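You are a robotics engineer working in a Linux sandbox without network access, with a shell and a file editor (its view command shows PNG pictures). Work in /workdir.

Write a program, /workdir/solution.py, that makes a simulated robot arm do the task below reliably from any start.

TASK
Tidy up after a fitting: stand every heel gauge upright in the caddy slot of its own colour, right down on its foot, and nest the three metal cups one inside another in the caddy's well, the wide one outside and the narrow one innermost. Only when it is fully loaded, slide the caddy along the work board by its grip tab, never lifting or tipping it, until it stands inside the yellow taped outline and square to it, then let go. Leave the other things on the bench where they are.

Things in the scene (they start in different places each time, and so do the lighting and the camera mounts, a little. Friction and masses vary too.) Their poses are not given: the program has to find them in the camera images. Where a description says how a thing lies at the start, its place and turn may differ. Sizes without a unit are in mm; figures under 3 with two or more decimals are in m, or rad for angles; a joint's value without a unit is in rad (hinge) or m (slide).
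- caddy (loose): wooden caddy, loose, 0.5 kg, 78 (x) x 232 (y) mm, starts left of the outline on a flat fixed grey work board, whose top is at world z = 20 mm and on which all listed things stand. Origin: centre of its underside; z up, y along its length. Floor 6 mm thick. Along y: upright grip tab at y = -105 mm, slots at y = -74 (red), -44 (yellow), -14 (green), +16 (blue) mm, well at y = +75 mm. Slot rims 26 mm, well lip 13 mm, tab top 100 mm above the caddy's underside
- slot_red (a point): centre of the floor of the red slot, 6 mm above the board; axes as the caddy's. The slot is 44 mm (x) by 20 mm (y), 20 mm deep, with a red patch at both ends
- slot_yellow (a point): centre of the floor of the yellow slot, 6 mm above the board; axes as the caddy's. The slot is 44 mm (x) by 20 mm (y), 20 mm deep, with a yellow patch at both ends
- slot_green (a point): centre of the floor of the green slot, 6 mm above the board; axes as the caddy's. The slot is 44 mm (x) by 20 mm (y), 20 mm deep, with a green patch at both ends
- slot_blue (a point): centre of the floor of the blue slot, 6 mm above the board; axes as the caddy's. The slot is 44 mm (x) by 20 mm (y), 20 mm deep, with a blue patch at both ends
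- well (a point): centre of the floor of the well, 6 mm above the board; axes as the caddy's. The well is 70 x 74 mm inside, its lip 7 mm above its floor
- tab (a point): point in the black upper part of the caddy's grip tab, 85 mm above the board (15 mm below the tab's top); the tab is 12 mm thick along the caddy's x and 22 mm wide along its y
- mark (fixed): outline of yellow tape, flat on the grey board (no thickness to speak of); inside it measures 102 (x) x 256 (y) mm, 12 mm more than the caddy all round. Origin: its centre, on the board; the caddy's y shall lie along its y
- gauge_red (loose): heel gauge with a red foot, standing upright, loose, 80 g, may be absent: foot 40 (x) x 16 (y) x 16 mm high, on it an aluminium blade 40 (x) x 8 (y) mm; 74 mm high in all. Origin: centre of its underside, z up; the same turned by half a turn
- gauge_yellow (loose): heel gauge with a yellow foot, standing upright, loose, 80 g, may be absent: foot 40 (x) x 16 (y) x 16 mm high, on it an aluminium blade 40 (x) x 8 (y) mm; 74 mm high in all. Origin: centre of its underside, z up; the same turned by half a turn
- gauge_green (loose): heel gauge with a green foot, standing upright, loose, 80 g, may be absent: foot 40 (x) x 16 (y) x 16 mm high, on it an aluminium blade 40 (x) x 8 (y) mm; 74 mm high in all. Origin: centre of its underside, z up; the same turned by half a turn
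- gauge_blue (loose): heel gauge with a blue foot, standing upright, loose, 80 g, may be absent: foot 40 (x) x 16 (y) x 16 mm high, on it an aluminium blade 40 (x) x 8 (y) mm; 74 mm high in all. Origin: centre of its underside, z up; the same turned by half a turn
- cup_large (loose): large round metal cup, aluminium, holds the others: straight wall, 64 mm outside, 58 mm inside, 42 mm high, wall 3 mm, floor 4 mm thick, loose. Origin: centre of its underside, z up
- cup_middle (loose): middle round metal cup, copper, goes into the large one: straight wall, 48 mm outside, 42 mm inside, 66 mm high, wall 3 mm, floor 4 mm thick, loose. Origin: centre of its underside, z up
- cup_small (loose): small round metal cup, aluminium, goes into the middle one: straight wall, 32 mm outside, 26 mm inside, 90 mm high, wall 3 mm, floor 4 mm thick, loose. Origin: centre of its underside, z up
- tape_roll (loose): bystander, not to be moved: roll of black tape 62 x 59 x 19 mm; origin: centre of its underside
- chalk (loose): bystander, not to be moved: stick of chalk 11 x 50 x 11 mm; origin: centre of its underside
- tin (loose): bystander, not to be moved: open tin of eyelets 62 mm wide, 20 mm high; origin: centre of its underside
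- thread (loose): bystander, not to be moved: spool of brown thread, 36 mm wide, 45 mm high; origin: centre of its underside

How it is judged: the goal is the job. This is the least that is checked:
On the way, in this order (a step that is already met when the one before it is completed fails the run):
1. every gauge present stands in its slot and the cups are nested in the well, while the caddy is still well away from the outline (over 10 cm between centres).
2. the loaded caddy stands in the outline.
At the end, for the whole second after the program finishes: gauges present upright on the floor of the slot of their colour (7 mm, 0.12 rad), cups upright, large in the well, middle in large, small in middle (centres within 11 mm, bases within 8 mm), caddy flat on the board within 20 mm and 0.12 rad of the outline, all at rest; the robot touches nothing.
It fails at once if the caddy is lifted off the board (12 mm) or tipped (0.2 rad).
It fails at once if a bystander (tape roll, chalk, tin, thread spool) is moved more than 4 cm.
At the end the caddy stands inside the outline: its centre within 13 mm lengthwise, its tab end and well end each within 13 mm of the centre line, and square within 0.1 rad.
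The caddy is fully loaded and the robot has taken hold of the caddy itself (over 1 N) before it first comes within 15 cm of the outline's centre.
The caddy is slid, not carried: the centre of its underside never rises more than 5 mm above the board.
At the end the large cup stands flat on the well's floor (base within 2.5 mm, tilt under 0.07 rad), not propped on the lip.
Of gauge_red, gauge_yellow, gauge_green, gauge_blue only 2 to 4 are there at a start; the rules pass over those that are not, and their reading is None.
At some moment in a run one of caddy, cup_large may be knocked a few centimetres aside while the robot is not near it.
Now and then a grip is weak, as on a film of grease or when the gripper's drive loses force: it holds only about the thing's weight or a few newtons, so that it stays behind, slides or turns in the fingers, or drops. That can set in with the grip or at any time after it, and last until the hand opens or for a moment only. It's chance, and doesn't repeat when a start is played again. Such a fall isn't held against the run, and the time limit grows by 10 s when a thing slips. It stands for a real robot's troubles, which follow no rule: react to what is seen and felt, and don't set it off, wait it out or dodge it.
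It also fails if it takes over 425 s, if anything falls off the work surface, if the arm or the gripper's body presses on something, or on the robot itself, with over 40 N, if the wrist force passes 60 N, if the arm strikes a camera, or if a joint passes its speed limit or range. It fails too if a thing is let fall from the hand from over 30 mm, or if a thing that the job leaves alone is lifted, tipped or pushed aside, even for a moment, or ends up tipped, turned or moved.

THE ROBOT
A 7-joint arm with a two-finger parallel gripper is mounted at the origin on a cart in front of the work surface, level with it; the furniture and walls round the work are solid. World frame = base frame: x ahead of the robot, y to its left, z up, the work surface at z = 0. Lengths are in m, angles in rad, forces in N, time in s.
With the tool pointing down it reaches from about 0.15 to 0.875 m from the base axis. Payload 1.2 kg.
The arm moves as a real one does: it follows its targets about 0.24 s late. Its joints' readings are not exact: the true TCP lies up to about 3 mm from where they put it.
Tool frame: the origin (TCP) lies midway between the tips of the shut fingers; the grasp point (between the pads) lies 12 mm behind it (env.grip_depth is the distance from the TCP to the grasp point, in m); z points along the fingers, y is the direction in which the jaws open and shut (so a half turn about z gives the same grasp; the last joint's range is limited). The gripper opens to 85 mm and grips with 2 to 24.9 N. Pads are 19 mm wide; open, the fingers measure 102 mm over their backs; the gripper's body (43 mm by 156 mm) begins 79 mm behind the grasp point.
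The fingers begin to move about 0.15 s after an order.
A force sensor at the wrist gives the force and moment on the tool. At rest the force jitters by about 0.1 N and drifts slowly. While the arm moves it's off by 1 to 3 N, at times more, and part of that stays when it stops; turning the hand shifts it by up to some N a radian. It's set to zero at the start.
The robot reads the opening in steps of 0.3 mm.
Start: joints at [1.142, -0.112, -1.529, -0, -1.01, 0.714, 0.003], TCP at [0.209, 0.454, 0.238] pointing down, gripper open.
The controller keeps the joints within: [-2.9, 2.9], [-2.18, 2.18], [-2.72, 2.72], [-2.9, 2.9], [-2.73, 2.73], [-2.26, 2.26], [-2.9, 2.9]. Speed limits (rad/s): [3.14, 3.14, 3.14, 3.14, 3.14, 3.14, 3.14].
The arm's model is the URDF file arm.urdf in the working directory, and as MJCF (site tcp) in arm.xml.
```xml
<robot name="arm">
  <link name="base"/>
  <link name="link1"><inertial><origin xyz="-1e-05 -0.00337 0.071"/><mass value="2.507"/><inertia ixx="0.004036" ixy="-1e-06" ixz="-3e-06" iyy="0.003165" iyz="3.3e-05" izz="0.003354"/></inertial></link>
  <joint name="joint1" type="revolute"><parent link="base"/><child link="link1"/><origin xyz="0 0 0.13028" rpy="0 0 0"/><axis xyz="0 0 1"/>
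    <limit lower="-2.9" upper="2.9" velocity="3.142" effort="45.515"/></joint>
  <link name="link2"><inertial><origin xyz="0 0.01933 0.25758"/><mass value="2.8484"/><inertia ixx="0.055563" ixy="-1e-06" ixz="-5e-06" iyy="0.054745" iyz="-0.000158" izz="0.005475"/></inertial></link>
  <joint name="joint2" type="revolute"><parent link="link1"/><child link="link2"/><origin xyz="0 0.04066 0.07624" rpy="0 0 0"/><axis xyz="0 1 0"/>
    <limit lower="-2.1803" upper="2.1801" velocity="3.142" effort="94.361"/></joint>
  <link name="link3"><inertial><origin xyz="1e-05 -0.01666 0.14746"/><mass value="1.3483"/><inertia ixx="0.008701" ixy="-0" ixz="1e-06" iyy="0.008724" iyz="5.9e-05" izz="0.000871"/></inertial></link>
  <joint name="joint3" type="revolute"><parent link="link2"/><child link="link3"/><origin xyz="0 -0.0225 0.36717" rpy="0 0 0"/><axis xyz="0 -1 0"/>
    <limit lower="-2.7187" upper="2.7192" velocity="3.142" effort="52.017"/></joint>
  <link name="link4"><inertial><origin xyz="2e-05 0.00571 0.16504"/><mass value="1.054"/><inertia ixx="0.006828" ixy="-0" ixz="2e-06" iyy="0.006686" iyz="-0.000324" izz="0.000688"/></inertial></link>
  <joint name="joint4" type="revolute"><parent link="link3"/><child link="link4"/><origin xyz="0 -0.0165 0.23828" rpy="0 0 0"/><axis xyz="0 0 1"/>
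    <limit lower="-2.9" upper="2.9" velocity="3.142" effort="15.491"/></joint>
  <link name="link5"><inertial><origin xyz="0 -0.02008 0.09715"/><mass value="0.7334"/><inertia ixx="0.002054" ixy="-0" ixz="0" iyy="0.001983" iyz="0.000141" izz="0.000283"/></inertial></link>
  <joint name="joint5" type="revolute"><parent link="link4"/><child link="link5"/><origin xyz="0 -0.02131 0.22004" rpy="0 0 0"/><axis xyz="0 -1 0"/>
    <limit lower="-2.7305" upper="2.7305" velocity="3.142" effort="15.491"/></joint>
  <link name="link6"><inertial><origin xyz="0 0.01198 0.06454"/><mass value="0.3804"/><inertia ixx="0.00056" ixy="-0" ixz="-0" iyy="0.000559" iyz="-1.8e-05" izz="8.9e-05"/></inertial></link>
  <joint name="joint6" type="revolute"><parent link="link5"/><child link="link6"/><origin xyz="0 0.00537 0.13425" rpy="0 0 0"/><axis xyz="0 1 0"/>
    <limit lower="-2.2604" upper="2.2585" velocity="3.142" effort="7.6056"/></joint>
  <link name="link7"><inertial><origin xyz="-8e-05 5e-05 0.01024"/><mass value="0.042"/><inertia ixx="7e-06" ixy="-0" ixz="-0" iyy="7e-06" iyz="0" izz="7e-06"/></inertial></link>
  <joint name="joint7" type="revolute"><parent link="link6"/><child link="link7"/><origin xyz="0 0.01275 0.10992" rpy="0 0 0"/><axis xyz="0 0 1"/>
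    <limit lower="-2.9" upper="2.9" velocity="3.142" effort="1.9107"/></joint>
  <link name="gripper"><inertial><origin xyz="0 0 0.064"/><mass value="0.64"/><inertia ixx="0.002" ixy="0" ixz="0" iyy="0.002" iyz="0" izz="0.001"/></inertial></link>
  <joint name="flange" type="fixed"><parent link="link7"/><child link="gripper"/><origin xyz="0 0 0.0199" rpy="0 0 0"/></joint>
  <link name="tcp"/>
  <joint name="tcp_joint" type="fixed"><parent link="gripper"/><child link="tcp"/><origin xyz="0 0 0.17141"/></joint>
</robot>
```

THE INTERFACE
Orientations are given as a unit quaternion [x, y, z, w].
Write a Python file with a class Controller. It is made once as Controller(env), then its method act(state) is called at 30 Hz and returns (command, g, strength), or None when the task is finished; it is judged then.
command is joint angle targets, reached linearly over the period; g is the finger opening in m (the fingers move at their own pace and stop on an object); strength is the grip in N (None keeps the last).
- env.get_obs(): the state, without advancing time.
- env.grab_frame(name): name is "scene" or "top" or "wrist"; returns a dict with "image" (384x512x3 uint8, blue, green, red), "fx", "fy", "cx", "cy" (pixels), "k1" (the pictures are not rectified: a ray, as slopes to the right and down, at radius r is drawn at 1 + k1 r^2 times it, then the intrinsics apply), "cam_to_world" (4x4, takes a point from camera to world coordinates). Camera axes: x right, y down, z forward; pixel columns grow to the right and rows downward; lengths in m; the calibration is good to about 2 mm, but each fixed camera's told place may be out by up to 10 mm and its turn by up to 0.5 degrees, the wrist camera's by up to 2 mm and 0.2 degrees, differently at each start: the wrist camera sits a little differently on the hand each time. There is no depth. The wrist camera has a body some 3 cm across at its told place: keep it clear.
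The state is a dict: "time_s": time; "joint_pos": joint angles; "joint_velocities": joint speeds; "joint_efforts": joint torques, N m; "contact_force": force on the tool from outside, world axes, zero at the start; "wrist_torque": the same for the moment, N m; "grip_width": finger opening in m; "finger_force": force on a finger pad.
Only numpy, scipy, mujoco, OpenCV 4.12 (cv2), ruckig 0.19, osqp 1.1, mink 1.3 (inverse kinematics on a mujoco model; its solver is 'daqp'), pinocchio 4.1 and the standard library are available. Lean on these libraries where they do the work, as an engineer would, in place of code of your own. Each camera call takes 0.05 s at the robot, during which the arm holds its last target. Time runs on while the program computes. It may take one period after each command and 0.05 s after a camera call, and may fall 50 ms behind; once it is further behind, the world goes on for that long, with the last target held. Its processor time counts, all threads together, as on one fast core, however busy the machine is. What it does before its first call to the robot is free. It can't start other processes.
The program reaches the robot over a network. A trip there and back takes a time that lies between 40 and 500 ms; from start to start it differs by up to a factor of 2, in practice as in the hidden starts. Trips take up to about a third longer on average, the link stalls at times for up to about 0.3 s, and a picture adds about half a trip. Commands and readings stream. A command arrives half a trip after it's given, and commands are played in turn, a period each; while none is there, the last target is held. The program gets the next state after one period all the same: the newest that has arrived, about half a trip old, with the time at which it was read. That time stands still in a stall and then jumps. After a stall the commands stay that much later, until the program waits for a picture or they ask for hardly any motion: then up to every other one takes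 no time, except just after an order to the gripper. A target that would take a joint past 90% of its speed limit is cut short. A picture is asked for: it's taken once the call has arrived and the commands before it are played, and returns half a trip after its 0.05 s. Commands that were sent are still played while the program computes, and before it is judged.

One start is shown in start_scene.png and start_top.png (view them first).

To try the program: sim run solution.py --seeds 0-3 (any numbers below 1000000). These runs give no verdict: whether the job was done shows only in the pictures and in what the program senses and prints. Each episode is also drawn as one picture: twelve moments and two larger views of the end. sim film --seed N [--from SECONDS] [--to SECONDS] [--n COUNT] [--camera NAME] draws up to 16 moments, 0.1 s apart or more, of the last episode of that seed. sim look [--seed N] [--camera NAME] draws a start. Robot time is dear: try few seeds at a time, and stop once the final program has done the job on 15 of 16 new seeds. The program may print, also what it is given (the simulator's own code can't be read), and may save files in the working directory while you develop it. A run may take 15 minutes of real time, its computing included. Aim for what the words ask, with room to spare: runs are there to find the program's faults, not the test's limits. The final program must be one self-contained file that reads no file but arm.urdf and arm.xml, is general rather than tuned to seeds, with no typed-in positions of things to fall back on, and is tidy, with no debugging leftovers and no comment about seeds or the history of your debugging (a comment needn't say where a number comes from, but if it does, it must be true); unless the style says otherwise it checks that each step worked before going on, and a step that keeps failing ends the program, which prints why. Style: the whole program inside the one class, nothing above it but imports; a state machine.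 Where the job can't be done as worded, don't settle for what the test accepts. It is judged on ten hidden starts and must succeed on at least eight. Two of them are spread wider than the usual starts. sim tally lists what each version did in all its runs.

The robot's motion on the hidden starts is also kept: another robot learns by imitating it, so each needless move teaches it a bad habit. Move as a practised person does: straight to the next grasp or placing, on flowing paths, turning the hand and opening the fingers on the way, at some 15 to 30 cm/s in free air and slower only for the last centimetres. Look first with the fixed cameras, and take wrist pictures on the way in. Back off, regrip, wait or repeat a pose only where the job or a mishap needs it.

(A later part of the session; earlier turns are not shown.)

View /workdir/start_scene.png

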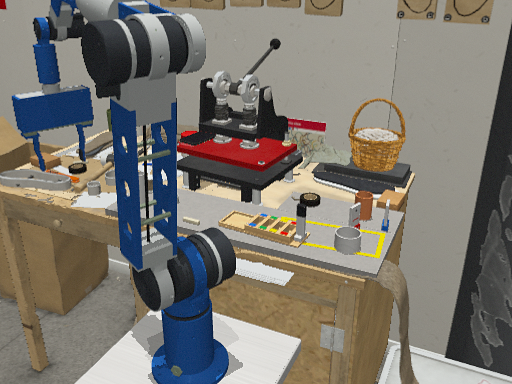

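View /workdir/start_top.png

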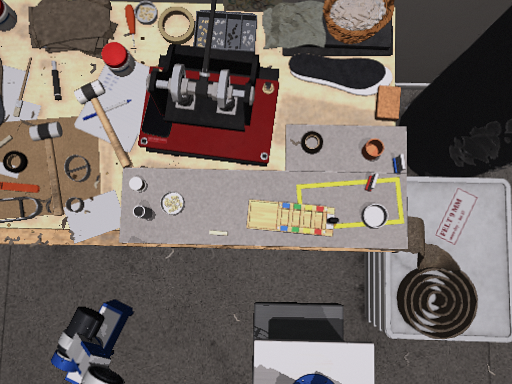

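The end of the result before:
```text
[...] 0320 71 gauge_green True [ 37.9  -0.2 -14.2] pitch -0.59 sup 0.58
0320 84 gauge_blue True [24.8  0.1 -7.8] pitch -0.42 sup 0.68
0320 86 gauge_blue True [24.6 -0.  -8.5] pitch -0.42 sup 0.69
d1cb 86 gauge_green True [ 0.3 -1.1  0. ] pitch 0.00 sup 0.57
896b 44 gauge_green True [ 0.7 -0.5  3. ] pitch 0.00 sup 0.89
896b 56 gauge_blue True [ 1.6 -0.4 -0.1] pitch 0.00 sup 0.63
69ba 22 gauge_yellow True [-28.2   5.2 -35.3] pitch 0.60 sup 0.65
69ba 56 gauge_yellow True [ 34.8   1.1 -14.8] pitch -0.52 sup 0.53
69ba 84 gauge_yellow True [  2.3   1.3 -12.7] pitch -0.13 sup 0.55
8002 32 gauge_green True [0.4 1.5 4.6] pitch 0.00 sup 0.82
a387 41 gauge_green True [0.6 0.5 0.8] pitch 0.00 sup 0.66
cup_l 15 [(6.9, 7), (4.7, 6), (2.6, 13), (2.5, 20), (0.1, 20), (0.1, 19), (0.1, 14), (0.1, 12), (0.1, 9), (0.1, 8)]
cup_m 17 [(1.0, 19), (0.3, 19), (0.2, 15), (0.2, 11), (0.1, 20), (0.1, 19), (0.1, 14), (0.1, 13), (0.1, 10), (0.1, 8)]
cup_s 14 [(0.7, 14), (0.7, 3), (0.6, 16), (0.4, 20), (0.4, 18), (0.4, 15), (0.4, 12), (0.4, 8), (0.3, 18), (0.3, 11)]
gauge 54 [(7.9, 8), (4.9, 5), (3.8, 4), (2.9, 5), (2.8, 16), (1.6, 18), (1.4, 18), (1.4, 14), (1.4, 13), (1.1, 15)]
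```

```bash
cd /workdir && wc -l solution.py && sed -n 1,520p solution.py
```

```bash
cd /workdir && sed -n 520,1030p solution.py
```

```bash
cd /workdir && sed -n 1030,1600p solution.py
```

```text
1534 solution.py
import itertools
from types import SimpleNamespace

import cv2
import mink
import mujoco
import numpy as np
import ruckig
from scipy.optimize import least_squares
from scipy.spatial.distance import cdist
from scipy.spatial.transform import Rotation


class Controller:
    """Loads the caddy with the cups and heel gauges, then slides it into the outline.

    A state machine: each state is a generator that yields once per control period and returns
    the name of the next state. Things are found by matching models of their edges and colours
    to the pictures. A MuJoCo copy of the scene tells what is hidden from a camera.
    Poses are 4x4 matrices in the world frame, in metres.
    """

    PERIOD = 1 / 30
    BOARD_Z = 0.020
    # The fixed furniture: the work board as x and y ranges, the press behind it as blocks
    # (x, y of the corner nearest the outline; length, width, height), all turned alike.
    BOARD = (((0.400, 0.605), (-0.243, 0.532)), ((0.605, 0.735), (-0.243, 0.087)))
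    PRESS = ((0.605, 0.129, 0.21, 0.335, 0.143), (0.674, 0.172, 0.14, 0.225, 0.210),
             (0.702, 0.152, 0.12, 0.260, 0.370))
    PRESS_YAW = -0.125

    SLOT_Y = {"red": -0.074, "yellow": -0.044, "green": -0.014, "blue": 0.016}
    WELL_Y, TAB_Y, TAB_Z, FLOOR = 0.075, -0.105, 0.085, 0.006
    # Outer radius and height, in nesting order.
    CUPS = {"cup_large": (0.032, 0.042), "cup_middle": (0.024, 0.066), "cup_small": (0.016, 0.090)}
    CUP_FLOOR = 0.004
    WEDGED = 0.31               # the angle at which a gauge that has tipped in its slot comes to rest
    SLANT = 0.3                 # the angle at which a thing is brought in past the press
    KNOCK = 0.05                # how far the caddy is assumed to move when it is knocked
    GAUGES = tuple("gauge_" + colour for colour in SLOT_Y)
    BYSTANDERS = ("tape_roll", "tin", "thread", "chalk")

    # Hue (centre and half width, degrees) and saturation range of each coloured surface.
    HUES = {"red": (-3, 10, 0.42, 1.1), "yellow": (50, 16, 0.50, 1.1), "green": (132, 25, 0.27, 1.1),
            "blue": (222, 18, 0.33, 1.1), "copper": (19, 9, 0.40, 0.80), "wood": (39, 17, 0.25, 0.56),
            "cream": (44, 20, 0.12, 0.45)}
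    PAINTS = (*HUES, "metal", "shiny", "black")
    EDGE_BINS = 12

    # How far a fitted pose may be from its guess, along and about x, y and z.
    ON_BOARD = (0.003, 0.003, 1e-5, 1e-5, 1e-5, 0.03)
    SEEN_CLOSE = (0.004, 0.004, 0.0005, 0.002, 0.002, 0.03)
    SEEN_FIRST = (0.004, 0.004, 0.003, 0.002, 0.002, 0.03)
    HELD_FIRM = (0.0007, 0.002, 0.0002, 0.003, 0.002, 0.005)
    HELD_SLID = (0.0002, 0.002, 0.003, 0.003, 0.002, 0.005)
    HELD_TURNED = (0.002, 0.002, 0.002, 0.003, 0.03, 0.005)
    IN_PLACE = (0.002, 0.002, 0.0005, 0.004, 0.004, 0.03)
    MAYBE_PROPPED = (0.002, 0.002, 0.001, 0.02, 0.02, 0.03)
    FALLEN = (0.005, 0.005, 0.005, 0.15, 0.15, 0.15)
    SURE = 0.68                 # the support in a wrist picture at which a pose is believed
    HUNT_REACH = 0.11           # how far to either side of the hand a fallen thing is looked for

    # How far the fingertips reach below a thing's top, and how far it goes down past its place's rim.
    DEPTH = {"cup_large": 0.017, "cup_middle": 0.021, "cup_small": 0.021, **dict.fromkeys(GAUGES, 0.023)}
    ENTRY = {"cup_large": 0.007, "cup_middle": 0.038, "cup_small": 0.062, **dict.fromkeys(GAUGES, 0.020)}
    TAB_SPAN = 0.036            # the opening with which the fingers go round the tab
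    SPARE = 0.012               # by how much they open wider than a fallen thing
    HOLD_FORCE, TAB_FORCE, BLOCKED_FORCE = 18.0, 24.9, 7.0
    TRAVEL_SPEED, TURNING_SPEED, APPROACH_SPEED, SLIDE_SPEED, CREEP_SPEED = 0.28, 0.2, 0.16, 0.12, 0.045
    TURN_RADIUS = 0.2           # a turn of the hand is paced like a move along an arc of this radius
    DRAG_YIELD = 0.005          # how far the hand trails its target when it drags the caddy
    BEARING_FORCE = 2.0         # with which the hand bears down on the caddy meanwhile
    GIVE = 0.0003               # how fast its height yields to more or less than that, in m/s per N
    MAX_TRIES = 10

    def __init__(self, env):
        cv2.setNumThreads(1)
        self.env = env
        self.shapes = self._shapes()
        self._build_twin()
        coarse = {"board": 0.015, "press": 0.006, "caddy": 0.005, "mark": 0.005,
                  "hand": 0.012, "camera": 0.006, "left": 0.002, "right": 0.002}
        self.models = {name: self._sample_shape(self.shapes[name], coarse.get(name, 0.004))
                       for name in (*coarse, *self.CUPS, *self.GAUGES, *self.BYSTANDERS)}

        arm = mujoco.MjModel.from_xml_path("arm.xml")
        self.commanded, self.measured, self.trial = (mink.Configuration(arm) for _ in range(3))
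        self.tool_task = mink.FrameTask("tcp", "site", position_cost=10, orientation_cost=3)
        self.posture_task = mink.PostureTask(arm, cost=np.array((0.001, 0.02, 0.02, 0.05, 0.02, 0.02, 0.001)))
        self.limits = [mink.ConfigurationLimit(arm, min_distance_from_limits=0.05)]

        self.reading = None             # the newest state from the robot
        self.target = None              # where the hand is told to be
        self.mount = None               # the wrist camera in the hand's frame
        self.opening, self.strength = 0.085, self.HOLD_FORCE
        self.board_z = self.BOARD_Z     # the board's height as the wrist camera sees it
        self.poses = {"press": self._pose(rotvec=(0, 0, self.PRESS_YAW))}
        self.wanted = []                # the things to load
        self.loaded = {}                # those in place, with their poses in the caddy's frame
        self.thing = None               # the one in work
        self.held = None                # its pose in the hand's frame while it is gripped
        self.taken_from = None          # and where it was picked up
        self.caddy_in_hand = None       # the caddy's pose in the hand's frame while the tab is gripped
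        self.unloaded_force = 0.0       # the upward force on the hand just before that grip
        self.width = 0.0                # of what the fingers last closed on
        self.slipped_at = None          # where the hand was when that was felt to be gone
        self.seen = set()               # the things that the wrist camera has confirmed
        self.cleared = set()            # those that were missed, but then found to be in their place
        self.last_known = {}            # where to start looking for those that have gone astray
        self.tries = {}

        self.states = {
            "survey": self._survey, "choose": self._choose, "reach": self._reach, "grasp": self._grasp,
            "carry": self._carry, "align": self._align, "seat": self._seat, "review": self._review,
            "reach_tab": self._reach_tab, "grasp_tab": self._grasp_tab, "slide": self._slide,
            "check_outline": self._check_outline, "leave": self._leave,
            "hunt": self._hunt, "inspect": self._inspect, "pick_up": self._pick_up,
            "put_down": self._put_down, "straighten": self._straighten, "find_caddy": self._search_caddy}
        self.state = "survey"
        self.running = self._survey()

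    def act(self, state):
        self.reading = state
        while self.state in self.states:
            try:
                next(self.running)
                return self.commanded.q.copy(), self.opening, self.strength
            except StopIteration as finished:
                self.state = finished.value
                if self.state in self.states:
                    self.running = self.states[self.state]()
        return None

    # ------------------------------------------------------------------ states

    def _survey(self):
        """Looks with the fixed cameras before the arm moves."""
        joints = np.array(self.reading["joint_pos"])
        self.commanded.update(joints)
        self.posture_task.set_target(joints)
        self.target = self._hand()
        self.mount = np.linalg.inv(self.target) @ self.env.grab_frame("wrist")["cam_to_world"]
        self._find_all(self._look_fixed("top"), self._look_fixed("scene"))
        missing = [name for name in ("caddy", "mark", *self.CUPS) if name not in self.poses]
        if missing:
            return self._give_up("cannot find " + ", ".join(missing))
        self.wanted = [name for name in (*self.CUPS, *self.GAUGES) if name in self.poses]
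        yield
        return "choose"

    def _choose(self):
        """The cups go in first, from the widest; then the gauges; then the caddy is moved."""
        self.thing = next((name for name in self.wanted if name not in self.loaded), "caddy")
        yield from ()
        if self._leaning():
            self.thing = self._leaning()[0]
            return self._retry(f"{self.thing} leans in its slot", "straighten")
        if self.thing == "caddy":
            return "review"
        if self.thing not in self.poses:
            return "hunt"
        return "reach" if self._upright(self.poses[self.thing]) else "inspect"

    def _reach(self):
        """Goes above the thing, opening the fingers, and finds it with the wrist camera."""
        name, known = self.thing, self.poses[self.thing]
        yield from self._travel(self._raised(self._grip_pose(name), self.DEPTH[name] + 0.03), self._span(name))
        view = self._look_wrist()
        guess = known if name in self.seen else self._standing(known)
        for reach in (0.012, 0.07):
            pose, _ = self._search(view, name, guess, reach, 0.25)
            pose = self._fit(view, name, pose, self.SEEN_CLOSE if self.loaded else self.SEEN_FIRST)
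            if self._support(view, name, pose) > self.SURE:
                break
        else:
            return self._misplaced(name, f"{name} is not where it was")
        self.poses[name] = self._standing(pose, pose[2, 3])
        self.seen.add(name)
        if np.linalg.norm((pose - known)[:2, 3]) > 0.04:
            return self._retry(f"{name} has moved", "reach")
        if min(self._clearance(self._grip_pose(name), self._span(name), name)) < 0.002:
            return self._retry(f"{name} stands too close to something for the usual grip", "pick_up")
        return "grasp"

    def _grasp(self):
        """Lowers the fingers round the thing, closes them and checks the grip."""
        name = self.thing
        grip = self._grip_pose(name)
        if (yield from self._lower(grip, self.DEPTH[name], self._blocked())):
            return self._retry(f"the fingers hit something beside {name}", "reach")
        if not (yield from self._close(self._width(name), self.HOLD_FORCE)):
            yield from self._open(self._span(name))
            return self._retry(f"no firm grip on {name}", "reach")
        self.taken_from = self.poses.pop(name)
        x, _, z = self._apply(np.linalg.inv(grip), self.taken_from[:3, 3])
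        self.held = self._pose((x, 0, z), (0, np.pi, 0))
        return "carry" if self._due(name) else "put_down"

    def _carry(self):
        """Lifts the thing over to above its place."""
        if (yield from self._travel(self._raised(self._seat_pose(), 0.04), watch=self._dropped)):
            return self._lost()
        return "align"

    def _align(self):
        """Finds the thing in the fingers, the caddy and its load in one wrist picture."""
        name = self.thing
        view = self._look_wrist()
        yield from ()
        if self._dropped():
            return self._lost()
        if not self._find_held(view) or abs(self.held[0, 2]) > 0.15:
            return self._retry(f"{name} has turned in the fingers", "put_down")
        if not self._find_caddy(view):
            return self._retry("cannot make out the caddy", "find_caddy")
        astray = self._check_load(view, ("cup_large", *self.GAUGES, *list(self.loaded)[-1:]))
        if astray:
            return self._misplaced(astray, f"{astray} is not in its place", "put_down")
        for other in self._leaning():
            if abs((self._centre(other, self.loaded[other]) - self._place(name)[:3, 3])[1]) < 0.028:
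                return self._retry(f"{other} leans over the place of {name}", "put_down")
        seat = self._seat_pose()
        if self._gap_to_press(seat) < -0.005:
            return self._give_up(f"the press covers the place of {name}, and the caddy may not be moved yet")
        shift, turn = self._difference(self.target, seat)
        if np.linalg.norm(shift[:2]) > 0.02 or np.linalg.norm(turn) > 0.15:
            return self._retry(f"{name} or the caddy has shifted", "carry")
        return "seat"

    def _seat(self):
        """Lowers the thing into its place and lets go once it is felt to stand on the floor."""
        name, seat = self.thing, self._seat_pose()
        entry, way, caught = self.ENTRY[name], self._way_past_press(seat), False
        for hand, speed in zip(way, (self.APPROACH_SPEED, self.APPROACH_SPEED / 2, self.CREEP_SPEED)):
            caught = caught or (yield from self._move(hand, speed, self._blocked()))
        straight = min(self._needed_height([seat])[0] - 0.028, self.target[2, 3] - 0.015) - seat[2, 3]
        down = not caught and (yield from self._set_down(seat, straight, entry + 0.006))
        if self._dropped():
            return self._lost()
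        if not down:
            for hand in way[1::-1] or [self._raised(seat, entry + 0.035)]:
                yield from self._move(hand, self.APPROACH_SPEED)
            return self._retry(f"{name} caught on the rim", "align")
        self.poses[name], self.held = seat @ self.held, None
        self.loaded[name] = np.linalg.inv(self.poses["caddy"]) @ self.poses[name]
        if not (yield from self._open(self.width + (0.008 if name in self.CUPS else 0.006))):
            return self._give_up("the fingers do not open")
        return "choose"

    def _hunt(self):
        """Looks for a thing that has fallen, first where it was last known and then along the board."""
        name = self.thing
        for place in self._lookouts(self.last_known[name]):
            yield from self._travel(self._down((*place, self.board_z + 0.15), 0), 0.085)
            view = self._look_wrist()
            if self._in_view(view, "caddy") and self._find_caddy(view):
                if self._due(name) and self._seated(view, name) > self.SURE:
                    self.cleared.add(name)
                    return "choose"
            pose = self._find_fallen(view, name, place)
            if pose is not None:
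                self.poses[name] = self._mouth_checked(view, name, pose)
                self.seen.add(name)
                return "reach" if self._upright(self.poses[name]) else "inspect"
            if name in self.GAUGES and name not in self.seen:
                self.wanted.remove(name)
                return "choose"
        return self._give_up(f"cannot find {name} on the board")

    def _inspect(self):
        """Looks closely at how a fallen thing lies; for a cup, also at which end is open."""
        name, pose = self.thing, self.poses[self.thing]
        yaw = 0.0
        if abs(pose[2, 2]) < 0.7:
            yaw = (np.arctan2(pose[1, 2], pose[0, 2]) + np.pi / 2) % np.pi - np.pi / 2
        hand = self._down(self._centre(name, pose) + (0, 0, 0.08), yaw)
        yield from self._travel(hand @ self._pose((-0.06 * (name in self.CUPS), 0, 0)), 0.085)
        view = self._look_wrist()
        pose, score = self._refine(view, name, pose)
        if score < self.SURE:
            return self._misplaced(name, f"cannot make out how {name} lies")
        self.poses[name] = self._mouth_checked(view, name, pose)
        return "reach" if self._upright(self.poses[name]) else "pick_up"

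    def _pick_up(self):
        """Takes hold of a fallen thing with the hand leaning so that it can then stand it up."""
        name = self.thing
        plan = self._plan_pick_up(name)
        if plan is None:
            neighbour = self._neighbour(name)
            if neighbour is None:
                return self._give_up(f"there is no room to take hold of {name} where it has fallen")
            state = self._retry(f"{neighbour} is in the way of {name}", "reach")
            self.thing = neighbour
            return state
        grip, width = plan
        opening, before = width + self.SPARE, grip @ self._pose((0, 0, -0.035))
        yield from self._travel(before, opening, speed=self.TURNING_SPEED)
        yield from self._move(before, self.APPROACH_SPEED)
        blocked = yield from self._move(grip, self.CREEP_SPEED, self._blocked())
        if blocked or not (yield from self._close(width, self.TAB_FORCE)):
            yield from self._open(opening)
            yield from self._move(before, self.APPROACH_SPEED)
            return self._misplaced(name, f"no firm grip on {name}")
        self.taken_from = self.poses.pop(name)
        self.held = np.linalg.inv(grip) @ self.taken_from
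        return "put_down"

    def _put_down(self):
        """Sets what the hand holds on a free part of the board, to take hold of it afresh."""
        name = self.thing
        hand = self._plan_put_down(self.held, self.target, self.commanded.q, self.width)
        if hand is None:
            return self._give_up(f"there is no room to set {name} down")
        if not (yield from self._travel(self._raised(hand, 0.03), watch=self._dropped, speed=self.TURNING_SPEED)):
            yield from self._set_down(hand, 0.03, 0.02)
        if self._dropped():
            return self._lost()
        pose, self.held = hand @ self.held, None
        self.poses[name] = pose
        if not (yield from self._open(self.width + self.SPARE)):
            return self._give_up("the fingers do not open")
        return "choose"

    def _straighten(self):
        """Takes a leaning gauge by its narrow sides, with the pads clear of the gauge that it
        leans towards, and rocks it upright in its slot. The next picture checks the result."""
        name, caddy, opening = self.thing, self.poses["caddy"], 0.040 + self.SPARE + 0.004
        hold = self._down((0, -0.006 * np.sign(self.loaded[name][1, 2]), self._height(name) - 0.018), -np.pi / 2)
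        yield from self._travel(self.poses[name] @ self._raised(hold, 0.035), opening)
        blocked = yield from self._move(self.poses[name] @ hold, self.CREEP_SPEED, self._blocked())
        if blocked or not (yield from self._close(0.040, self.HOLD_FORCE / 2)):
            yield from self._open(opening)
            return self._misplaced(name, f"no firm grip on {name}")
        yield from self._move(caddy @ self._place(name) @ self._raised(hold, 0.0015), self.CREEP_SPEED)
        yield from self._wait(1.0, self._arrived)
        self.loaded[name] = self._place(name)
        self._put_caddy(caddy)
        if not (yield from self._open(opening)):
            return self._give_up("the fingers do not open")
        return "choose"

    def _search_caddy(self):
        """Moves the arm out of the top camera's view and finds the caddy anew."""
        aside = self._down((self.BOARD[0][0][0] - 0.07, self.target[1, 3], self.board_z + 0.2), 0)
        if (yield from self._travel(aside, watch=None if self.held is None else self._dropped)):
            return self._lost()
        yield from self._wait(2.0, self._arrived)
        for name in ("caddy", *self.loaded):
            del self.poses[name]
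        view = self._look_fixed("top")
        pose, score = self._candidates(view, "caddy", self._stances("caddy"), 3)[0]
        if score < 0.35:
            return self._give_up("cannot find the caddy")
        self._put_caddy(self._fit(view, "caddy", pose, self.ON_BOARD))
        return "choose" if self.held is None else "carry"

    def _review(self):
        """Checks the whole load from above as the hand rises towards the tab."""
        caddy = self.poses["caddy"]
        above = self._apply(caddy, np.array((0, self.SLOT_Y["green"], self.TAB_Z + 0.05)))
        yield from self._travel(self._down(above, self._yaw(caddy)))
        view = self._look_wrist()
        if not self._find_caddy(view):
            return self._retry("cannot make out the caddy", "find_caddy")
        astray = self._check_load(view, self.wanted)
        if astray:
            return self._misplaced(astray, f"{astray} is not in its place", "choose")
        return "choose" if self._leaning() else "reach_tab"

    def _reach_tab(self):
        """Goes above the grip tab and finds the caddy and the outline from there."""
        known = self.poses["caddy"]
        yield from self._travel(self._raised(self._tab_pose(), 0.055), self.TAB_SPAN)
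        view = self._look_wrist()
        if not self._find_caddy(view):
            return self._retry("cannot make out the caddy", "find_caddy")
        self._find_mark(view)
        if np.linalg.norm((self.poses["caddy"] - known)[:2, 3]) > 0.04:
            return self._retry("the caddy has moved", "reach_tab")
        return "grasp_tab"

    def _grasp_tab(self):
        """Takes hold of the tab across its thickness, which lets the hand steer the caddy."""
        if (yield from self._lower(self._tab_pose(), 0.027, self._blocked())):
            return self._retry("the fingers hit something beside the tab", "reach_tab")
        self.unloaded_force = self._force()[2]
        if not (yield from self._close(self._width("caddy"), self.TAB_FORCE)):
            yield from self._open(self.TAB_SPAN)
            return self._retry("no firm grip on the tab", "reach_tab")
        self.caddy_in_hand = np.linalg.inv(self.target) @ self.poses["caddy"]
        return "slide"

    def _slide(self):
        """Draws the caddy along the board into the outline. The hand's height gives way so that it
        bears lightly on the caddy, neither lifting it nor adding to the drag."""
        def watch():
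            excess = self._force()[2] - self.unloaded_force - self.BEARING_FORCE
            give.shift[2] += self.GIVE * excess * self.PERIOD
            return self._dropped()

        legs, give = self._plan_slide(), self._leg((0, 0, 0), self.CREEP_SPEED)
        if legs is None:
            yield from self._let_go_of_tab()
            return self._give_up("the caddy cannot reach the outline without pushing a bystander")
        yield from self._play([*legs, give], watch)
        yield from self._wait(0.2)
        if self._dropped():
            hand = self._pose(self.slipped_at - self.target[:3, 3]) @ self.target @ self._pose((0.03, 0, 0))
            self._put_caddy(self._standing(hand @ self.caddy_in_hand))
            yield from self._open(self.TAB_SPAN)
            return self._retry("the tab slipped out of the fingers", "reach_tab")
        return "check_outline"

    def _check_outline(self):
        """Compares caddy and outline in one wrist picture, still holding the tab."""
        view = self._look_wrist()
        expected = self._standing(view.hand @ self.caddy_in_hand)
        self._put_caddy(expected)
        if self._find_caddy(view):
            self._find_mark(view)
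            error = self._ends_apart(self.poses["caddy"], self.poses["mark"])
            if error < 0.006:
                return "leave"
            if self._ends_apart(self.poses["caddy"], expected) < 0.006 and not self._dropped():
                return self._retry(f"the caddy stands {error * 1e3:.0f} mm off", "slide")
        yield from self._open(self.TAB_SPAN)
        return self._retry("the tab has shifted in the fingers", "reach_tab")

    def _leave(self):
        """Lets go of the caddy for good."""
        if not (yield from self._let_go_of_tab()):
            return self._give_up("the fingers do not open")
        print(f"{self.reading['time_s']:.1f} s: the caddy stands in the outline with " + ", ".join(self.loaded))
        return "done"

    def _retry(self, reason, state):
        """Counts a setback with the present thing and names the state that deals with it."""
        self.tries[self.thing] = self.tries.get(self.thing, 0) + 1
        if self.tries[self.thing] > self.MAX_TRIES:
            return self._give_up(reason)
        print(f"{self.reading['time_s']:.1f} s: {reason}")
        return state

    def _give_up(self, reason):
        print(f"{self.reading['time_s']:.1f} s: stopped: {reason}")
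        return "failed"

    def _misplaced(self, name, reason, state="hunt"):
        """Forgets where a thing is (and the cups that were in it), so that it will be looked for."""
        cups = list(self.CUPS)
        for gone in cups[cups.index(name):] if name in self.loaded and name in cups else [name]:
            if gone in self.poses:
                self.last_known[gone] = self._centre(gone, self.poses.pop(gone))
                self.loaded.pop(gone, None)
        return self._retry(reason, state)

    def _lost(self):
        """A thing that slipped out as the lift began is looked for where it was, else where it fell."""
        name, self.held = self.thing, None
        self.last_known[name] = self.slipped_at
        shift = self.slipped_at - self._centre(name, self.taken_from)
        if np.linalg.norm(shift[:2]) < 0.025 and shift[2] < 0.09:
            self.poses[name] = self.taken_from
        return self._retry(f"{name} slipped out of the fingers", "choose")

    def _due(self, name):
        """Whether a thing's place is ready for it."""
        return name not in self.CUPS or all(cup in self.loaded for cup in list(self.CUPS)[:list(self.CUPS).index(name)])

    def _leaning(self):
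        """The gauges that lean in their slots; of a row that leans one way, the hindmost first."""
        return sorted((name for name, pose in self.loaded.items() if not self._upright(pose)),
                      key=lambda name: self.loaded[name][1, 2] * self.loaded[name][1, 3])

    def _neighbour(self, name):
        """The nearest thing still to be loaded that stands close beside a fallen one, if any."""
        gaps = {other: cdist(self._cloud(other)[:, :2], self._cloud(name)[:, :2]).min() for other in self.wanted
                if other != name and other in self.poses and other not in self.loaded and self._upright(self.poses[other])}
        return min((other for other in gaps if gaps[other] < 0.07), key=gaps.get, default=None)

    # ------------------------------------------------------------------ grips and places

    def _width(self, name):
        return 2 * self.CUPS[name][0] if name in self.CUPS else 0.012 if name == "caddy" else 0.008

    def _span(self, name):
        """The opening with which the fingers go round a thing."""
        return min(self._width(name) + 0.02, 0.085)

    def _height(self, name):
        return self.CUPS[name][1] if name in self.CUPS else 0.074

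    def _centre(self, name, pose):
        return self._apply(pose, np.array((0, 0, self._height(name) / 2)))

    def _down(self, position, yaw):
        """The hand pointing down; at zero yaw the jaws close along y and the camera is on the far side."""
        return self._pose(position, (0, 0, yaw)) @ self._pose(rotvec=(0, np.pi, 0))

    def _roomiest(self, name, position, opening):
        """The downward hand at a position, turned no further than it takes to give it room."""
        def merit(yaw):
            fingers, rest = self._clearance(self._down(position, yaw), opening, name)
            return min(fingers, rest - 0.005, 0.015) - 0.008 * abs(yaw)

        if merit(0) > 0.0149:
            return self._down(position, 0)
        return self._down(position, max(np.linspace(-1.6, 1.6, 17), key=merit))

    def _grip_pose(self, name):
        pose = self.poses[name]
        position = pose[:3, 3] + (0, 0, self._height(name) - self.DEPTH[name])
        if name in self.CUPS:
            return self._roomiest(name, position, self._span(name))
        return self._down(position, (self._yaw(pose) + np.pi / 2) % np.pi - np.pi / 2)

    def _place(self, name):
        """Where a thing belongs, in the caddy's frame."""
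        if name in self.GAUGES:
```

```text
        if name in self.GAUGES:
            return self._pose((0, self.SLOT_Y[name.split("_")[1]], self.FLOOR))
        if name == "cup_large":
            return self._pose((0, self.WELL_Y, self.FLOOR))
        outer = list(self.CUPS)[list(self.CUPS).index(name) - 1]
        return self._pose(self.loaded[outer][:3, 3] + (0, 0, self.CUP_FLOOR))

    def _seat_pose(self):
        """Where the hand is when the thing it holds stands in its place. A cup may go in turned."""
        def turned(yaw):
            return place @ self._pose(rotvec=(0, 0, yaw)) @ np.linalg.inv(self.held)

        place = self.poses["caddy"] @ self._place(self.thing)
        if self.thing in self.GAUGES:
            return turned(0)
        def room(hand):
            fingers, rest = self._clearance(hand, self.width)
            return min(4 * fingers, rest, 0.012)

        return max(map(turned, (0, -0.15, -0.4, 0.4, -0.8)), key=room)

    def _gap_to_press(self, seat):
        return self._gap(self._apply(seat @ self.held, self.models[self.thing].points), "press", self.poses["press"])

    def _way_past_press(self, seat):
        """If a knock has left the thing's place hard by the press, the hand poses that bring the
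        thing in leaning away from it: high up, at the place's rim, and upright just short of the seat."""
        if self._gap_to_press(seat) > 0.003:
            return []
        name, lean = self.thing, -self.SLANT * self.poses["caddy"][:3, 1]
        above_rim = self.ENTRY[name] + 0.004 + max(self._width(name) / 2, 0.02) * np.sin(self.SLANT)
        rim = self._shifted(seat @ self.held, (0, 0, above_rim), lean) @ np.linalg.inv(self.held)
        return [rim @ self._pose((0, 0, self.ENTRY[name] - 0.13)), rim, self._raised(seat, 0.004)]

    def _tab_pose(self):
        caddy = self.poses["caddy"]
        position = self._apply(caddy, np.array((0, self.TAB_Y, self.TAB_Z - self.env.grip_depth)))
        return self._down(position, self._yaw(caddy) - np.pi / 2)

    def _ends_apart(self, pose, other):
        """The furthest that an end of the caddy moves between two poses, along or across it."""
        ends = np.array(((0, 0.116, 0), (0, -0.116, 0)))
        return np.abs(self._apply(np.linalg.inv(other) @ pose, ends) - ends)[:, :2].max()

    def _gap(self, points, name, pose):
        """The least distance from the points to a body (tubes taken as solid); negative inside."""
        local, gaps = self._apply(np.linalg.inv(pose), points), []
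        for part in self.shapes[name]:
            beyond = np.abs(local - part.centre) - part.half
            if part.outer:
                beyond = np.c_[np.linalg.norm(local[:, :2], axis=1) - part.outer, beyond[:, 2]]
            gaps.append(np.linalg.norm(np.maximum(beyond, 0), axis=1) + np.minimum(beyond.max(axis=1), 0))
        return np.min(gaps, initial=1.0)

    def _clearance(self, hand, opening, ignore=None):
        """How near the fingers, and the rest of the hand, come to anything but `ignore`."""
        cloud = np.vstack([self._cloud(name) for name in self.poses.keys() - {ignore, "mark"}])
        gaps = {}
        for name, pose in self._hand_bodies(hand, opening).items():
            own = self._apply(pose, self.models[name].points)
            near = np.all((cloud > own.min(axis=0) - 0.03) & (cloud < own.max(axis=0) + 0.03), axis=1)
            gaps[name] = min(self._gap(cloud[near], name, pose), self._gap(own, "press", self.poses["press"]),
                             own[:, 2].min() - self.board_z)
            if name in ("left", "right"):
                gaps[name] = min(gaps[name], self._gap(own, "caddy", self.poses["caddy"]))
        return min(gaps["left"], gaps["right"]), min(gaps["hand"], gaps["camera"])

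    def _reachable(self, joints, hands):
        """The joints at the end if the arm can follow the hand through the poses, else None."""
        self.trial.update(joints)
        for start, goal in itertools.pairwise(hands):
            if not 0.28 < np.linalg.norm(self._apply(goal, np.array((0, 0, -0.3)))[:2]) < 0.8:
                return None
            for hand in self._between(start, goal, np.linspace(0.1, 1, 10)):
                self._follow(self.trial, hand, 3, 0.3)
                shift, turn = self._difference(self._tcp(self.trial), hand)
                if np.linalg.norm(shift) > 0.002 or np.linalg.norm(turn) > 0.02:
                    return None
        return self.trial.q.copy()

    def _plan_pick_up(self, name):
        """The best grip on a fallen thing, as (hand, width), that also lets it be set down. A grip
        leans by some angle from the thing's axis; beyond 60 degrees it cannot stand the thing up."""
        pose, height = self.poses[name], self._height(name)
        if name in self.CUPS:
            level = np.arctan2(pose[2, 1], pose[2, 0])
            jaws = [(level + a, self._width(name)) for a in np.arange(16) * np.pi / 8]
        else:
            jaws = [(a * np.pi / 2, 0.040 if a % 2 else 0.008) for a in range(4)]
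        leans = np.radians((0, 30, 45, 60, 90, 135, -30, -45, -60, -90, -135))
        options = []
        for (spin, width), lean, share in itertools.product(jaws, leans, (0.5, 0.75, 0.3)):
            along = max(share * height, 0.026) if lean else height - 0.008
            axis = pose @ self._pose((0, 0, along), (0, 0, spin)) @ self._pose(rotvec=(0, np.pi + lean, 0))
            tilt = np.arccos(np.clip(-axis[2, 2], -1, 1))
            cost = max(tilt, abs(lean)) + abs(axis[2, 1]) + abs(lean) / 4 + 2 * (abs(lean) > 1.1) + 2 * abs(share - 0.5)
            if tilt < 1.1:
                options.append((cost, axis, width))
        for _, axis, width in sorted(options, key=lambda option: option[0]):
            for depth in (0.012, 0.008, 0.004) + (0.001, -0.002) * (width == 0.040):
                hand = axis @ self._pose((0, 0, depth))
                rooms = (self._clearance(hand @ self._pose((0, 0, -back)), width + self.SPARE, name) for back in (0, 0.02))
                if all(fingers > 0.0005 and rest > 0.01 for fingers, rest in rooms):
                    joints = self._reachable(self.commanded.q, [self.target, self._raised(hand, 0.08), hand])
                    if joints is not None and self._plan_put_down(np.linalg.inv(hand) @ pose, hand, joints, width) is not None:
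                        return hand, width
                    break
        return None

    def _plan_put_down(self, held, start, joints, width):
        """A hand pose that sets the held thing on a free spot: upright or, if the grip does not
        allow that, on its side in such a way that the next grip can stand it up."""
        name, hand, stance = self.thing, np.linalg.inv(held), np.eye(4)
        if hand[2, 2] > -0.4:
            stance = min((self._pose(rotvec=a * np.pi / 2 * hand[:3, 1]) for a in (-1, 1)), key=lambda s: (s @ hand)[2, 2])
        stance = self._resting(name, stance, 0.0)
        spots = self._board_points(0.02, 0.05)
        spots = spots[~self._occupied(spots, name, 0.045 if self._upright(stance) else 0.075)]
        for other in self.poses.keys() - {name}:
            if other in ("press", "caddy") or not self._upright(self.poses[other]):
                spots = spots[cdist(spots[:, :2], self._cloud(other)[:, :2]).min(axis=1) > 0.08]
        spots = spots[np.argsort(np.linalg.norm(spots[:, :2] - start[:2, 3], axis=1))]
        for spot in spots[::2][:20] + (0, 0, self.board_z):
            places = [self._pose(spot, (0, 0, yaw)) @ stance for yaw in np.arange(12) * np.pi / 6]
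            options = [place @ hand for place in places if self._upright(place) or self._rightable(name, place)]
            for option in sorted(options, key=lambda pose: np.linalg.norm(self._difference(start, pose)[1]))[:7]:
                fingers, rest = self._clearance(option, width + self.SPARE, name)
                way = [start, self._raised(start, 0.08), self._raised(option, 0.08), option,
                       self._raised(option, 0.08), self._down(spot + (0, 0, 0.12), 0)]
                if fingers > 0.0003 and rest > 0.012 and self._reachable(joints, way) is not None:
                    return option
        return None

    def _rightable(self, name, pose):
        """Whether a thing on its side has its top towards the robot, with room there for a leaning hand."""
        hand = self._down(self._centre(name, pose), np.arctan2(-pose[1, 2], -pose[0, 2]))
        return pose[0, 2] < -0.4 and self._clearance(hand @ self._pose(rotvec=(0, -0.8, 0)), 0.085, name)[1] > 0.015

    def _plan_slide(self):
        """Legs that take the caddy to the outline: straight if that clears the bystanders, else
        with the sideways part done sooner or later; None if there is no clear way. The arm yields
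        under the drag, so it aims a little beyond."""
        goal = self._standing(self.poses["mark"], self.poses["caddy"][2, 3]) @ np.linalg.inv(self.caddy_in_hand)
        shift, turn = self._difference(self._hand(), goal)
        shift[2] = 0
        shift *= 1 + self.DRAG_YIELD / max(np.linalg.norm(shift), 0.03)
        others = [self._cloud(name) for name in self.BYSTANDERS if name in self.poses]
        length = max(abs(shift[0]), self.TURN_RADIUS * np.linalg.norm(turn))
        best, widest = None, 0.0
        for delay, share in ((0, 1.0), (0, 0.6), (0, 0.35), (0.4, 0.6), (-0.4, 0.5)):
            along = self._leg((0, shift[1], 0), self.SLIDE_SPEED)
            speed = np.clip(length / max(share * (along.duration - 0.2), 0.3), 0.005, self.SLIDE_SPEED)
            aside = self._leg((shift[0], 0, 0), speed, turn)
            aside.start, along.start = np.maximum((delay, -delay), 0) * along.duration
            end, gap = max(leg.start + leg.duration for leg in (along, aside)), self.SPARE
            for clock, cloud in itertools.product(np.linspace(0.1, 1, 28) * end, others):
                caddy = self._along(self.target, [along, aside], clock) @ self.caddy_in_hand
                outside = np.abs(self._apply(np.linalg.inv(caddy), cloud)[:, :2]) - self.shapes["caddy"][0].half[:2]
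                gap = min(gap, outside.max(axis=1).min())
            if gap > widest:
                best, widest = [along, aside], gap
            if gap == self.SPARE:
                break
        return best

    def _lookouts(self, first):
        """Places above which to hold the hand so as to see the whole board, from `first` outwards."""
        points, places = self._board_points(0.02, 0.02)[:, :2], []
        place = first[:2]
        while len(points):
            place = points[np.linalg.norm(points - place, axis=1).argmin()] if places else place
            nearby = points[np.abs(points - place).max(axis=1) < self.HUNT_REACH]
            places.append(nearby.mean(axis=0) if places else place)
            points = points[np.abs(points - places[-1]).max(axis=1) > self.HUNT_REACH - 0.015]
        return places

    # ------------------------------------------------------------------ looking

    def _look_fixed(self, camera):
        view = self._prepare(self.env.grab_frame(camera))
        view.blockers["column"] = np.eye(4)
        self._register(view)
        return view

    def _look_wrist(self):
        view = self._prepare(self.env.grab_frame("wrist"))
        self.reading = self.env.get_obs()
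        view.hand = view.cam_to_world @ np.linalg.inv(self.mount)
        view.blockers = self._hand_bodies(view.hand, self.reading["grip_width"])
        del view.blockers["camera"]
        # In the hand's shadow a shiny top looks like any other metal.
        metal, shiny = view.layers[self._layer("metal")], view.layers[self._layer("shiny")]
        np.maximum(shiny, 0.35 * metal, out=shiny)
        for finger in ("left", "right"):
            self._blank(view, finger, view.blockers[finger])
        return view

    def _find_held(self, view):
        """Updates the thing's pose in the hand, and says whether it could be made out. It is taken
        to sit as it was gripped unless having slid or turned explains the picture clearly better,
        above all the edges that run across the picture."""
        def merit(pose):
            features = self._features(view, name, pose, others)
            return self._support(view, name, pose, 0) * self._share_seen(view, features, np.abs(features.normals[:, 1]) > 0.8)

        def best(pose, reach, step, slack=0, most=400):
            return self._best(view, name, [pose], self._grid(reach, step) @ view.hand[:3, :3].T, slack, others, most)

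        name, others = self.thing, self._others(view, self.thing)
        pads = view.hand @ self._pose((0, 0, -self.env.grip_depth))
        centred, _ = best(view.hand @ self.held, (0, 0.004, 0), 0.0005)
        slid, _ = best(centred, (0, 0, 0.024), 0.0005)
        options = [(self._fit(view, name, centred, self.HELD_FIRM, pads), 1.0),
                   (self._fit(view, name, slid, self.HELD_SLID, pads), 0.8)]
        if max(self._support(view, name, pose) for pose, _ in options) < self.SURE:
            turned = [best(pads @ self._pose(rotvec=(0, a, 0)) @ np.linalg.inv(pads) @ centred,
                           (0.01, 0, 0.022), 0.002, 1, 100) for a in np.arange(-16, 17) * 0.04]
            options += [(self._fit(view, name, pose, self.HELD_TURNED, pads), 0.65)
                        for pose, _ in sorted(turned, key=lambda result: -result[1])[:6]]
        pose, _ = max(options, key=lambda option: option[1] * merit(option[0]))
        view.blockers[name] = pose
        if self._support(view, name, pose) < 0.5:
            return False
        held = np.linalg.inv(view.hand) @ pose
        pitch = np.arctan2(held[0, 2], held[2, 2])
        self.held = self._pose(held[:3, 3], (0, pitch if abs(held[0, 2]) > 0.03 else np.pi, 0))
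        return True

    def _put_caddy(self, pose):
        self.poses["caddy"] = pose
        self.poses.update({name: pose @ place for name, place in self.loaded.items()})

    def _find_caddy(self, view):
        """Updates the caddy's pose, looking further afield if it has been knocked."""
        known = self.poses["caddy"]
        for reach, turn in ((0.008, 0.04), (0.08, 0.4)):
            self._put_caddy(known)
            self._put_caddy(self._search(view, "caddy", known, reach, turn)[0])
            pose = self._fit(view, "caddy", self.poses["caddy"], self.SEEN_FIRST)
            self._put_caddy(pose)
            if self._support(view, "caddy", pose) > 0.55:
                self._put_caddy(self._standing(pose, pose[2, 3]))
                self.board_z = pose[2, 3]
                return True
        self._put_caddy(known)
        return False

    def _in_view(self, view, name):
        """Whether enough of a thing shows in the picture to judge it."""
        edges = self._features(view, name, self.poses[name], self._others(view, name)).edges
        return len(edges) > 0.2 * len(self.models[name].points)

    def _seated(self, view, name):
        """How well the picture shows a thing right down in its place. Where that is sure, the
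        thing is noted as loaded."""
        place, score = self._cup_in_place(view, name) if name in self.CUPS else self._gauge_in_slot(view, name)
        if score > self.SURE or (name in self.GAUGES and name in self.loaded):
            self.loaded[name], self.poses[name] = place, self.poses["caddy"] @ place
        return score

    def _cup_in_place(self, view, name):
        """A cup's pose in the caddy and the support for it; none if the cup is propped."""
        caddy, place = self.poses["caddy"], self._place(name)
        pose, _ = self._search(view, name, caddy @ place, 0.004, 0)
        empty = name == "cup_large" and "cup_middle" not in self.loaded
        for spread in (self.MAYBE_PROPPED,) * 2 if empty else (self.IN_PLACE,):
            pose = self._fit(view, name, pose, spread)
        score, found = self._support(view, name, pose), np.linalg.inv(caddy) @ pose
        if score <= self.SURE or np.abs(found - place)[:2, 3].max() > 0.008:
            return place, min(score, self.SURE)
        return self._standing(found, place[2, 3]), score * (pose[2, 2] > np.cos(0.06))

    def _gauge_in_slot(self, view, name):
        """A gauge's pose in the caddy, upright or wedged aslant, and the support for it; none if
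        a gauge that was not felt to reach the floor seems rather to stand on the slot's rim."""
        caddy, place = self.poses["caddy"], self._place(name)
        stances = [place] + [place @ self._pose((0, 0.0025 * s, 0.0024), (self.WEDGED * s, 0, 0)) for s in (-1, 1)]
        on_rim = [] if name in self.loaded else [self._raised(place, self.ENTRY[name])]
        results = [self._search(view, name, caddy @ stance, 0.003, 0) for stance in stances + on_rim]
        best = np.argmax([score for _, score in results])
        if best == len(stances):
            return place, 0.0
        poses = results[best][0], self._fit(view, name, results[best][0], self.IN_PLACE)
        return stances[best], max(self._support(view, name, pose) for pose in poses)

    def _check_load(self, view, names):
        """The first of the loaded things named that is in view and plainly not in its place, if any."""
        for name in [name for name in self.loaded if name in names]:
            if self._in_view(view, name) and self._seated(view, name) < 0.35 and name not in self.cleared:
                return name
        return None

    def _find_fallen(self, view, name, place):
        """Searches the board and the caddy around `place` for a thing lying in any way."""
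        points = np.r_[place, 0] + self._grid((self.HUNT_REACH, self.HUNT_REACH, 0), 0.006)
        points = points[self._on_board(points, 0.0)]
        free = ~self._occupied(points, name, 0.0)
        local = self._apply(np.linalg.inv(self.poses["caddy"]), points)[:, :2]
        on_caddy = points[np.all(np.abs(local) < self.shapes["caddy"][0].half[:2] + 0.01, axis=1)]
        points = np.vstack([points[free], on_caddy + (0, 0, self.FLOOR), on_caddy + (0, 0, 0.026)])
        sides = [side for side in (points[points[:, 1] < place[1]], points[points[:, 1] >= place[1]]) if len(side)]
        results = []
        for stances, count in ((self._stances(name), 2), (self._fallen_stances(name), 24)):
            rough = [self._best(view, name, [self._pose(side.mean(axis=0)) @ stance], side - side.mean(axis=0), 4, {}, 40)
                     for side in sides for stance in stances]
            tried = []
            for pose, _ in sorted(rough, key=lambda result: -result[1]):
                centre = self._centre(name, pose)
                if len(tried) < count and sum(np.linalg.norm(centre - other) < 0.025 for other in tried) < 8:
                    tried.append(centre)
                    results.append(self._refine(view, name, pose))
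            pose, score = max(results, key=lambda result: result[1], default=(None, 0))
            if score > 0.85:
                break
        return pose if score > self.SURE else None

    def _refine(self, view, name, pose):
        """Fits a thing from a rough pose, both freely and as resting on the board (which is
        preferred); returns the better pose and its support."""
        def rated(pose, bonus):
            shown = len(self._features(view, name, pose, self._others(view, name)).edges)
            score = self._support(view, name, pose) * min(shown / (0.3 * len(self.models[name].points)), 1)
            return bonus * score, pose, score

        pose, _ = self._search(view, name, pose, 0.008, 0.15)
        free = pose
        for _ in range(2):
            free = self._fit(view, name, free, self.FALLEN, self._pose(self._centre(name, free)))
            free = self._raised(free, max(self.board_z - self._apply(free, self.models[name].points)[:, 2].min(), 0))
        up = free[2, :3]
        if name in self.CUPS:
            ups = np.array(((0, 0, 1), (0, 0, -1), np.r_[up[:2], 0] / (np.linalg.norm(up[:2]) + 1e-9)))
        else:
            ups = np.array(((0, 0, 1), (1, 0, 0), (-1, 0, 0), (0, 0.9976, -0.069), (0, -0.9976, -0.069)))
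        level = np.eye(4)
        level[:3, :3] = free[:3, :3] @ Rotation.align_vectors([up], [ups[np.argmax(ups @ up)]])[0].as_matrix()
        resting = self._pose((*self._centre(name, free)[:2], 0)) @ self._resting(name, level, self.board_z)
        resting, _ = self._search(view, name, resting, 0.008, 0.1)
        resting = self._fit(view, name, resting, self.SEEN_CLOSE, self._pose(self._centre(name, resting)))
        return max(rated(free, 1.0), rated(resting, 1.06), key=lambda result: result[0])[1:]

    def _mouth_checked(self, view, name, pose):
        """The pose, end for end if need be: the end of a cup that faces the camera is the open
        one if the rim's inner edge shows there."""
        if name not in self.CUPS:
            return pose
        radius, height = self.CUPS[name]
        reverse = pose @ self._pose((0, 0, height), (np.pi, 0, 0))
        if self._apply(np.linalg.inv(pose), view.eye)[2] < height / 2:
            pose, reverse = reverse, pose
        features = self._features(view, name, pose, self._others(view, name))
        local = self._apply(np.linalg.inv(pose), features.edges)
        inner = (local[:, 2] > height - 1e-4) & (np.linalg.norm(local[:, :2], axis=1) < radius - 0.002)
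        return pose if not inner.any() or self._share_seen(view, features, inner) > 0.35 else reverse

    def _find_mark(self, view):
        pose, _ = self._search(view, "mark", self._standing(self.poses["mark"]), 0.006, 0.02)
        self.poses["mark"] = self._standing(self._fit(view, "mark", pose, (0.003, 0.003, 0.0005, 0.002, 0.002, 0.01)))

    # ------------------------------------------------------------------ sensing and the fingers

    def _hand(self):
        """Where the joint readings put the hand."""
        self.measured.update(np.array(self.reading["joint_pos"]))
        return self._tcp(self.measured)

    @staticmethod
    def _tcp(configuration):
        return configuration.get_transform_frame_to_world("tcp", "site").as_matrix()

    def _force(self):
        return np.array(self.reading["contact_force"])

    def _blocked(self):
        """A test of whether something has come to push up against the hand."""
        rest = self._force()[2]
        return lambda: self._force()[2] - rest > self.BLOCKED_FORCE

    def _dropped(self):
        """Whether the fingers have closed past what they held; notes where that was first felt."""
        if self.slipped_at is None and self.reading["grip_width"] < self.width - 0.004:
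            self.slipped_at = self._hand()[:3, 3]
        return self.slipped_at is not None

    def _wait(self, seconds, until=lambda: False):
        for _ in range(round(seconds / self.PERIOD)):
            if until():
                return True
            yield
        return until()

    def _arrived(self, tolerance=0.004):
        near = np.linalg.norm(self._hand()[:3, 3] - self.target[:3, 3]) < tolerance
        return near and np.abs(self.reading["joint_velocities"]).max() < 0.03

    def _close(self, width, strength):
        """Grips, and says whether the fingers press firmly on something of the given width."""
        def touching():
            return self.reading["grip_width"] < width + 0.003

        yield from self._wait(0.15)
        self.opening, self.strength, self.width, self.slipped_at = 0.0, strength, width, None
        if not (yield from self._wait(2.0, touching)):
            return False
        firm = yield from self._wait(0.6, lambda: self.reading["finger_force"] > 0.5 * strength)
        return firm and not self._dropped()

    def _open(self, opening):
        """Lets go, and says whether the fingers have opened."""
        self.opening = opening
        return (yield from self._wait(2.5, lambda: self.reading["grip_width"] > self.width + 0.002
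                                      and self.reading["finger_force"] < 1))

    def _let_go_of_tab(self):
        """Opens the fingers and, if they have opened, lifts the hand clear."""
        opened = yield from self._open(self.TAB_SPAN)
        if opened:
            yield from self._move(self._raised(self.target, 0.07), self.APPROACH_SPEED)
        return opened

    def _set_down(self, hand, straight, slow):
        """Lowers what is held to the pose `hand` until it is felt to stand; says whether it got there."""
        def low():
            return self._hand()[2, 3] < hand[2, 3] + 0.0045

        def standing():
            return self._force()[2] - rest > 2.0 and low()

        def trouble():
            return self._dropped() or (blocked() and not low())

        rest, blocked = self._force()[2], self._blocked()
        stopped = yield from self._lower(self._raised(hand, -0.0012), straight, trouble, slow)
        for _ in range(3):
            yield from self._wait(1.5, lambda: stopped or trouble() or standing() or self._arrived(0.0008))
            stopped = stopped or trouble()
            if stopped or standing():
                break
            stopped = yield from self._move(self._raised(self.target, -0.002), self.CREEP_SPEED, trouble)
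        return not stopped and low()

    # ------------------------------------------------------------------ motion

    def _leg(self, shift, speed, turn=(0, 0, 0)):
        """A straight move from rest to rest, with its jerk-limited progress at each period."""
        plan, trajectory = ruckig.InputParameter(1), ruckig.Trajectory(1)
        length = max(np.linalg.norm(shift), self.TURN_RADIUS * np.linalg.norm(turn), 1e-5)
        plan.target_position, plan.max_velocity = [length], [speed]
        plan.max_acceleration, plan.max_jerk = [0.9], [4.5]
        ruckig.Ruckig(1).calculate(plan, trajectory)
        times = np.linspace(0, trajectory.duration, int(trajectory.duration / self.PERIOD) + 2)
        progress = np.array([trajectory.at_time(t)[0][0] for t in times]) / length
        return SimpleNamespace(shift=np.array(shift, float), turn=np.array(turn, float), length=length,
                               start=0.0, duration=times[-1], times=times, progress=progress)

    @staticmethod
    def _time_to(leg, distance):
        """How long a leg takes to cover a distance."""
        return np.interp(distance, leg.progress * leg.length, leg.times)

    def _along(self, origin, legs, clock):
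        """The pose that overlapping legs have led to at a given time."""
        done = np.array([np.interp(clock - leg.start, leg.times, leg.progress) for leg in legs])
        return self._shifted(origin, done @ [leg.shift for leg in legs], done @ [leg.turn for leg in legs])

    def _play(self, legs, watch=None, opening=None):
        """Runs overlapping legs, which add up to one smooth path. `opening` is a time and the
        order for the fingers at that time. Slows where the joints cannot keep up. Brakes, and
        says so, if `watch` turns true."""
        origin, clock, rate, stopped = self.target, 0.0, 1.0, False
        while clock < max(leg.start + leg.duration for leg in legs) and rate > 0:
            stopped = stopped or bool(watch and watch())
            rate -= 0.2 * stopped
            keeping_up = np.linalg.norm((self._tcp(self.commanded) - self.target)[:3, 3]) < 0.001
            clock += max(rate, 0) * self.PERIOD * (1 if keeping_up else 0.3)
            if opening and clock >= opening[0]:
                self.opening = opening[1]
            self.target = self._along(origin, legs, clock)
            self._follow(self.commanded, self.target)
            yield
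        return stopped

    def _follow(self, configuration, hand, steps=2, largest=0.035):
        """Moves a configuration to a hand pose, no joint by more than `largest` in each step."""
        self.tool_task.set_target(mink.SE3.from_matrix(hand))
        for _ in range(steps):
            change = mink.solve_ik(configuration, [self.tool_task, self.posture_task], 1.0, "daqp", limits=self.limits)
            configuration.integrate_inplace(change * min(1, largest / (np.abs(change).max() + 1e-9)), 1.0)

    def _move(self, goal, speed, watch=None):
        shift, turn = self._difference(self.target, goal)
        return (yield from self._play([self._leg(shift, speed, turn)], watch))

    def _lower(self, goal, straight, watch, slow=0.0):
        """Goes down to the goal: lined up for the last `straight` metres, creeping the last `slow`."""
        shift, turn = self._difference(self.target, goal)
        slow = min(slow, -shift[2], 0.03)
        aside = self._leg((*shift[:2], 0), self.APPROACH_SPEED, turn)
        down = self._leg((0, 0, shift[2] + slow), self.APPROACH_SPEED)
        creep = self._leg((0, 0, -slow), self.CREEP_SPEED)
        down.start = max(aside.duration - self._time_to(down, -shift[2] - straight) - 0.1, 0)
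        creep.start = down.start + max(down.duration - 0.25, 0)
        return (yield from self._play([aside, down, creep], watch))

    def _needed_height(self, hands, opening=0.0):
        """For each hand pose, the least height at which the fingers, what they hold, the gripper's
        body and the camera all pass well above everything near. A hand that comes from afar
        allows for the caddy having been knocked."""
        clouds = {name: self._cloud(name) for name in self.poses}
        doubt = min(cdist(self.target[None, :2, 3], clouds["caddy"][:, :2]).min(), self.KNOCK)
        doubts = np.hstack([np.full(len(clouds[name]), doubt * (name in ("caddy", *self.loaded))) for name in clouds])
```

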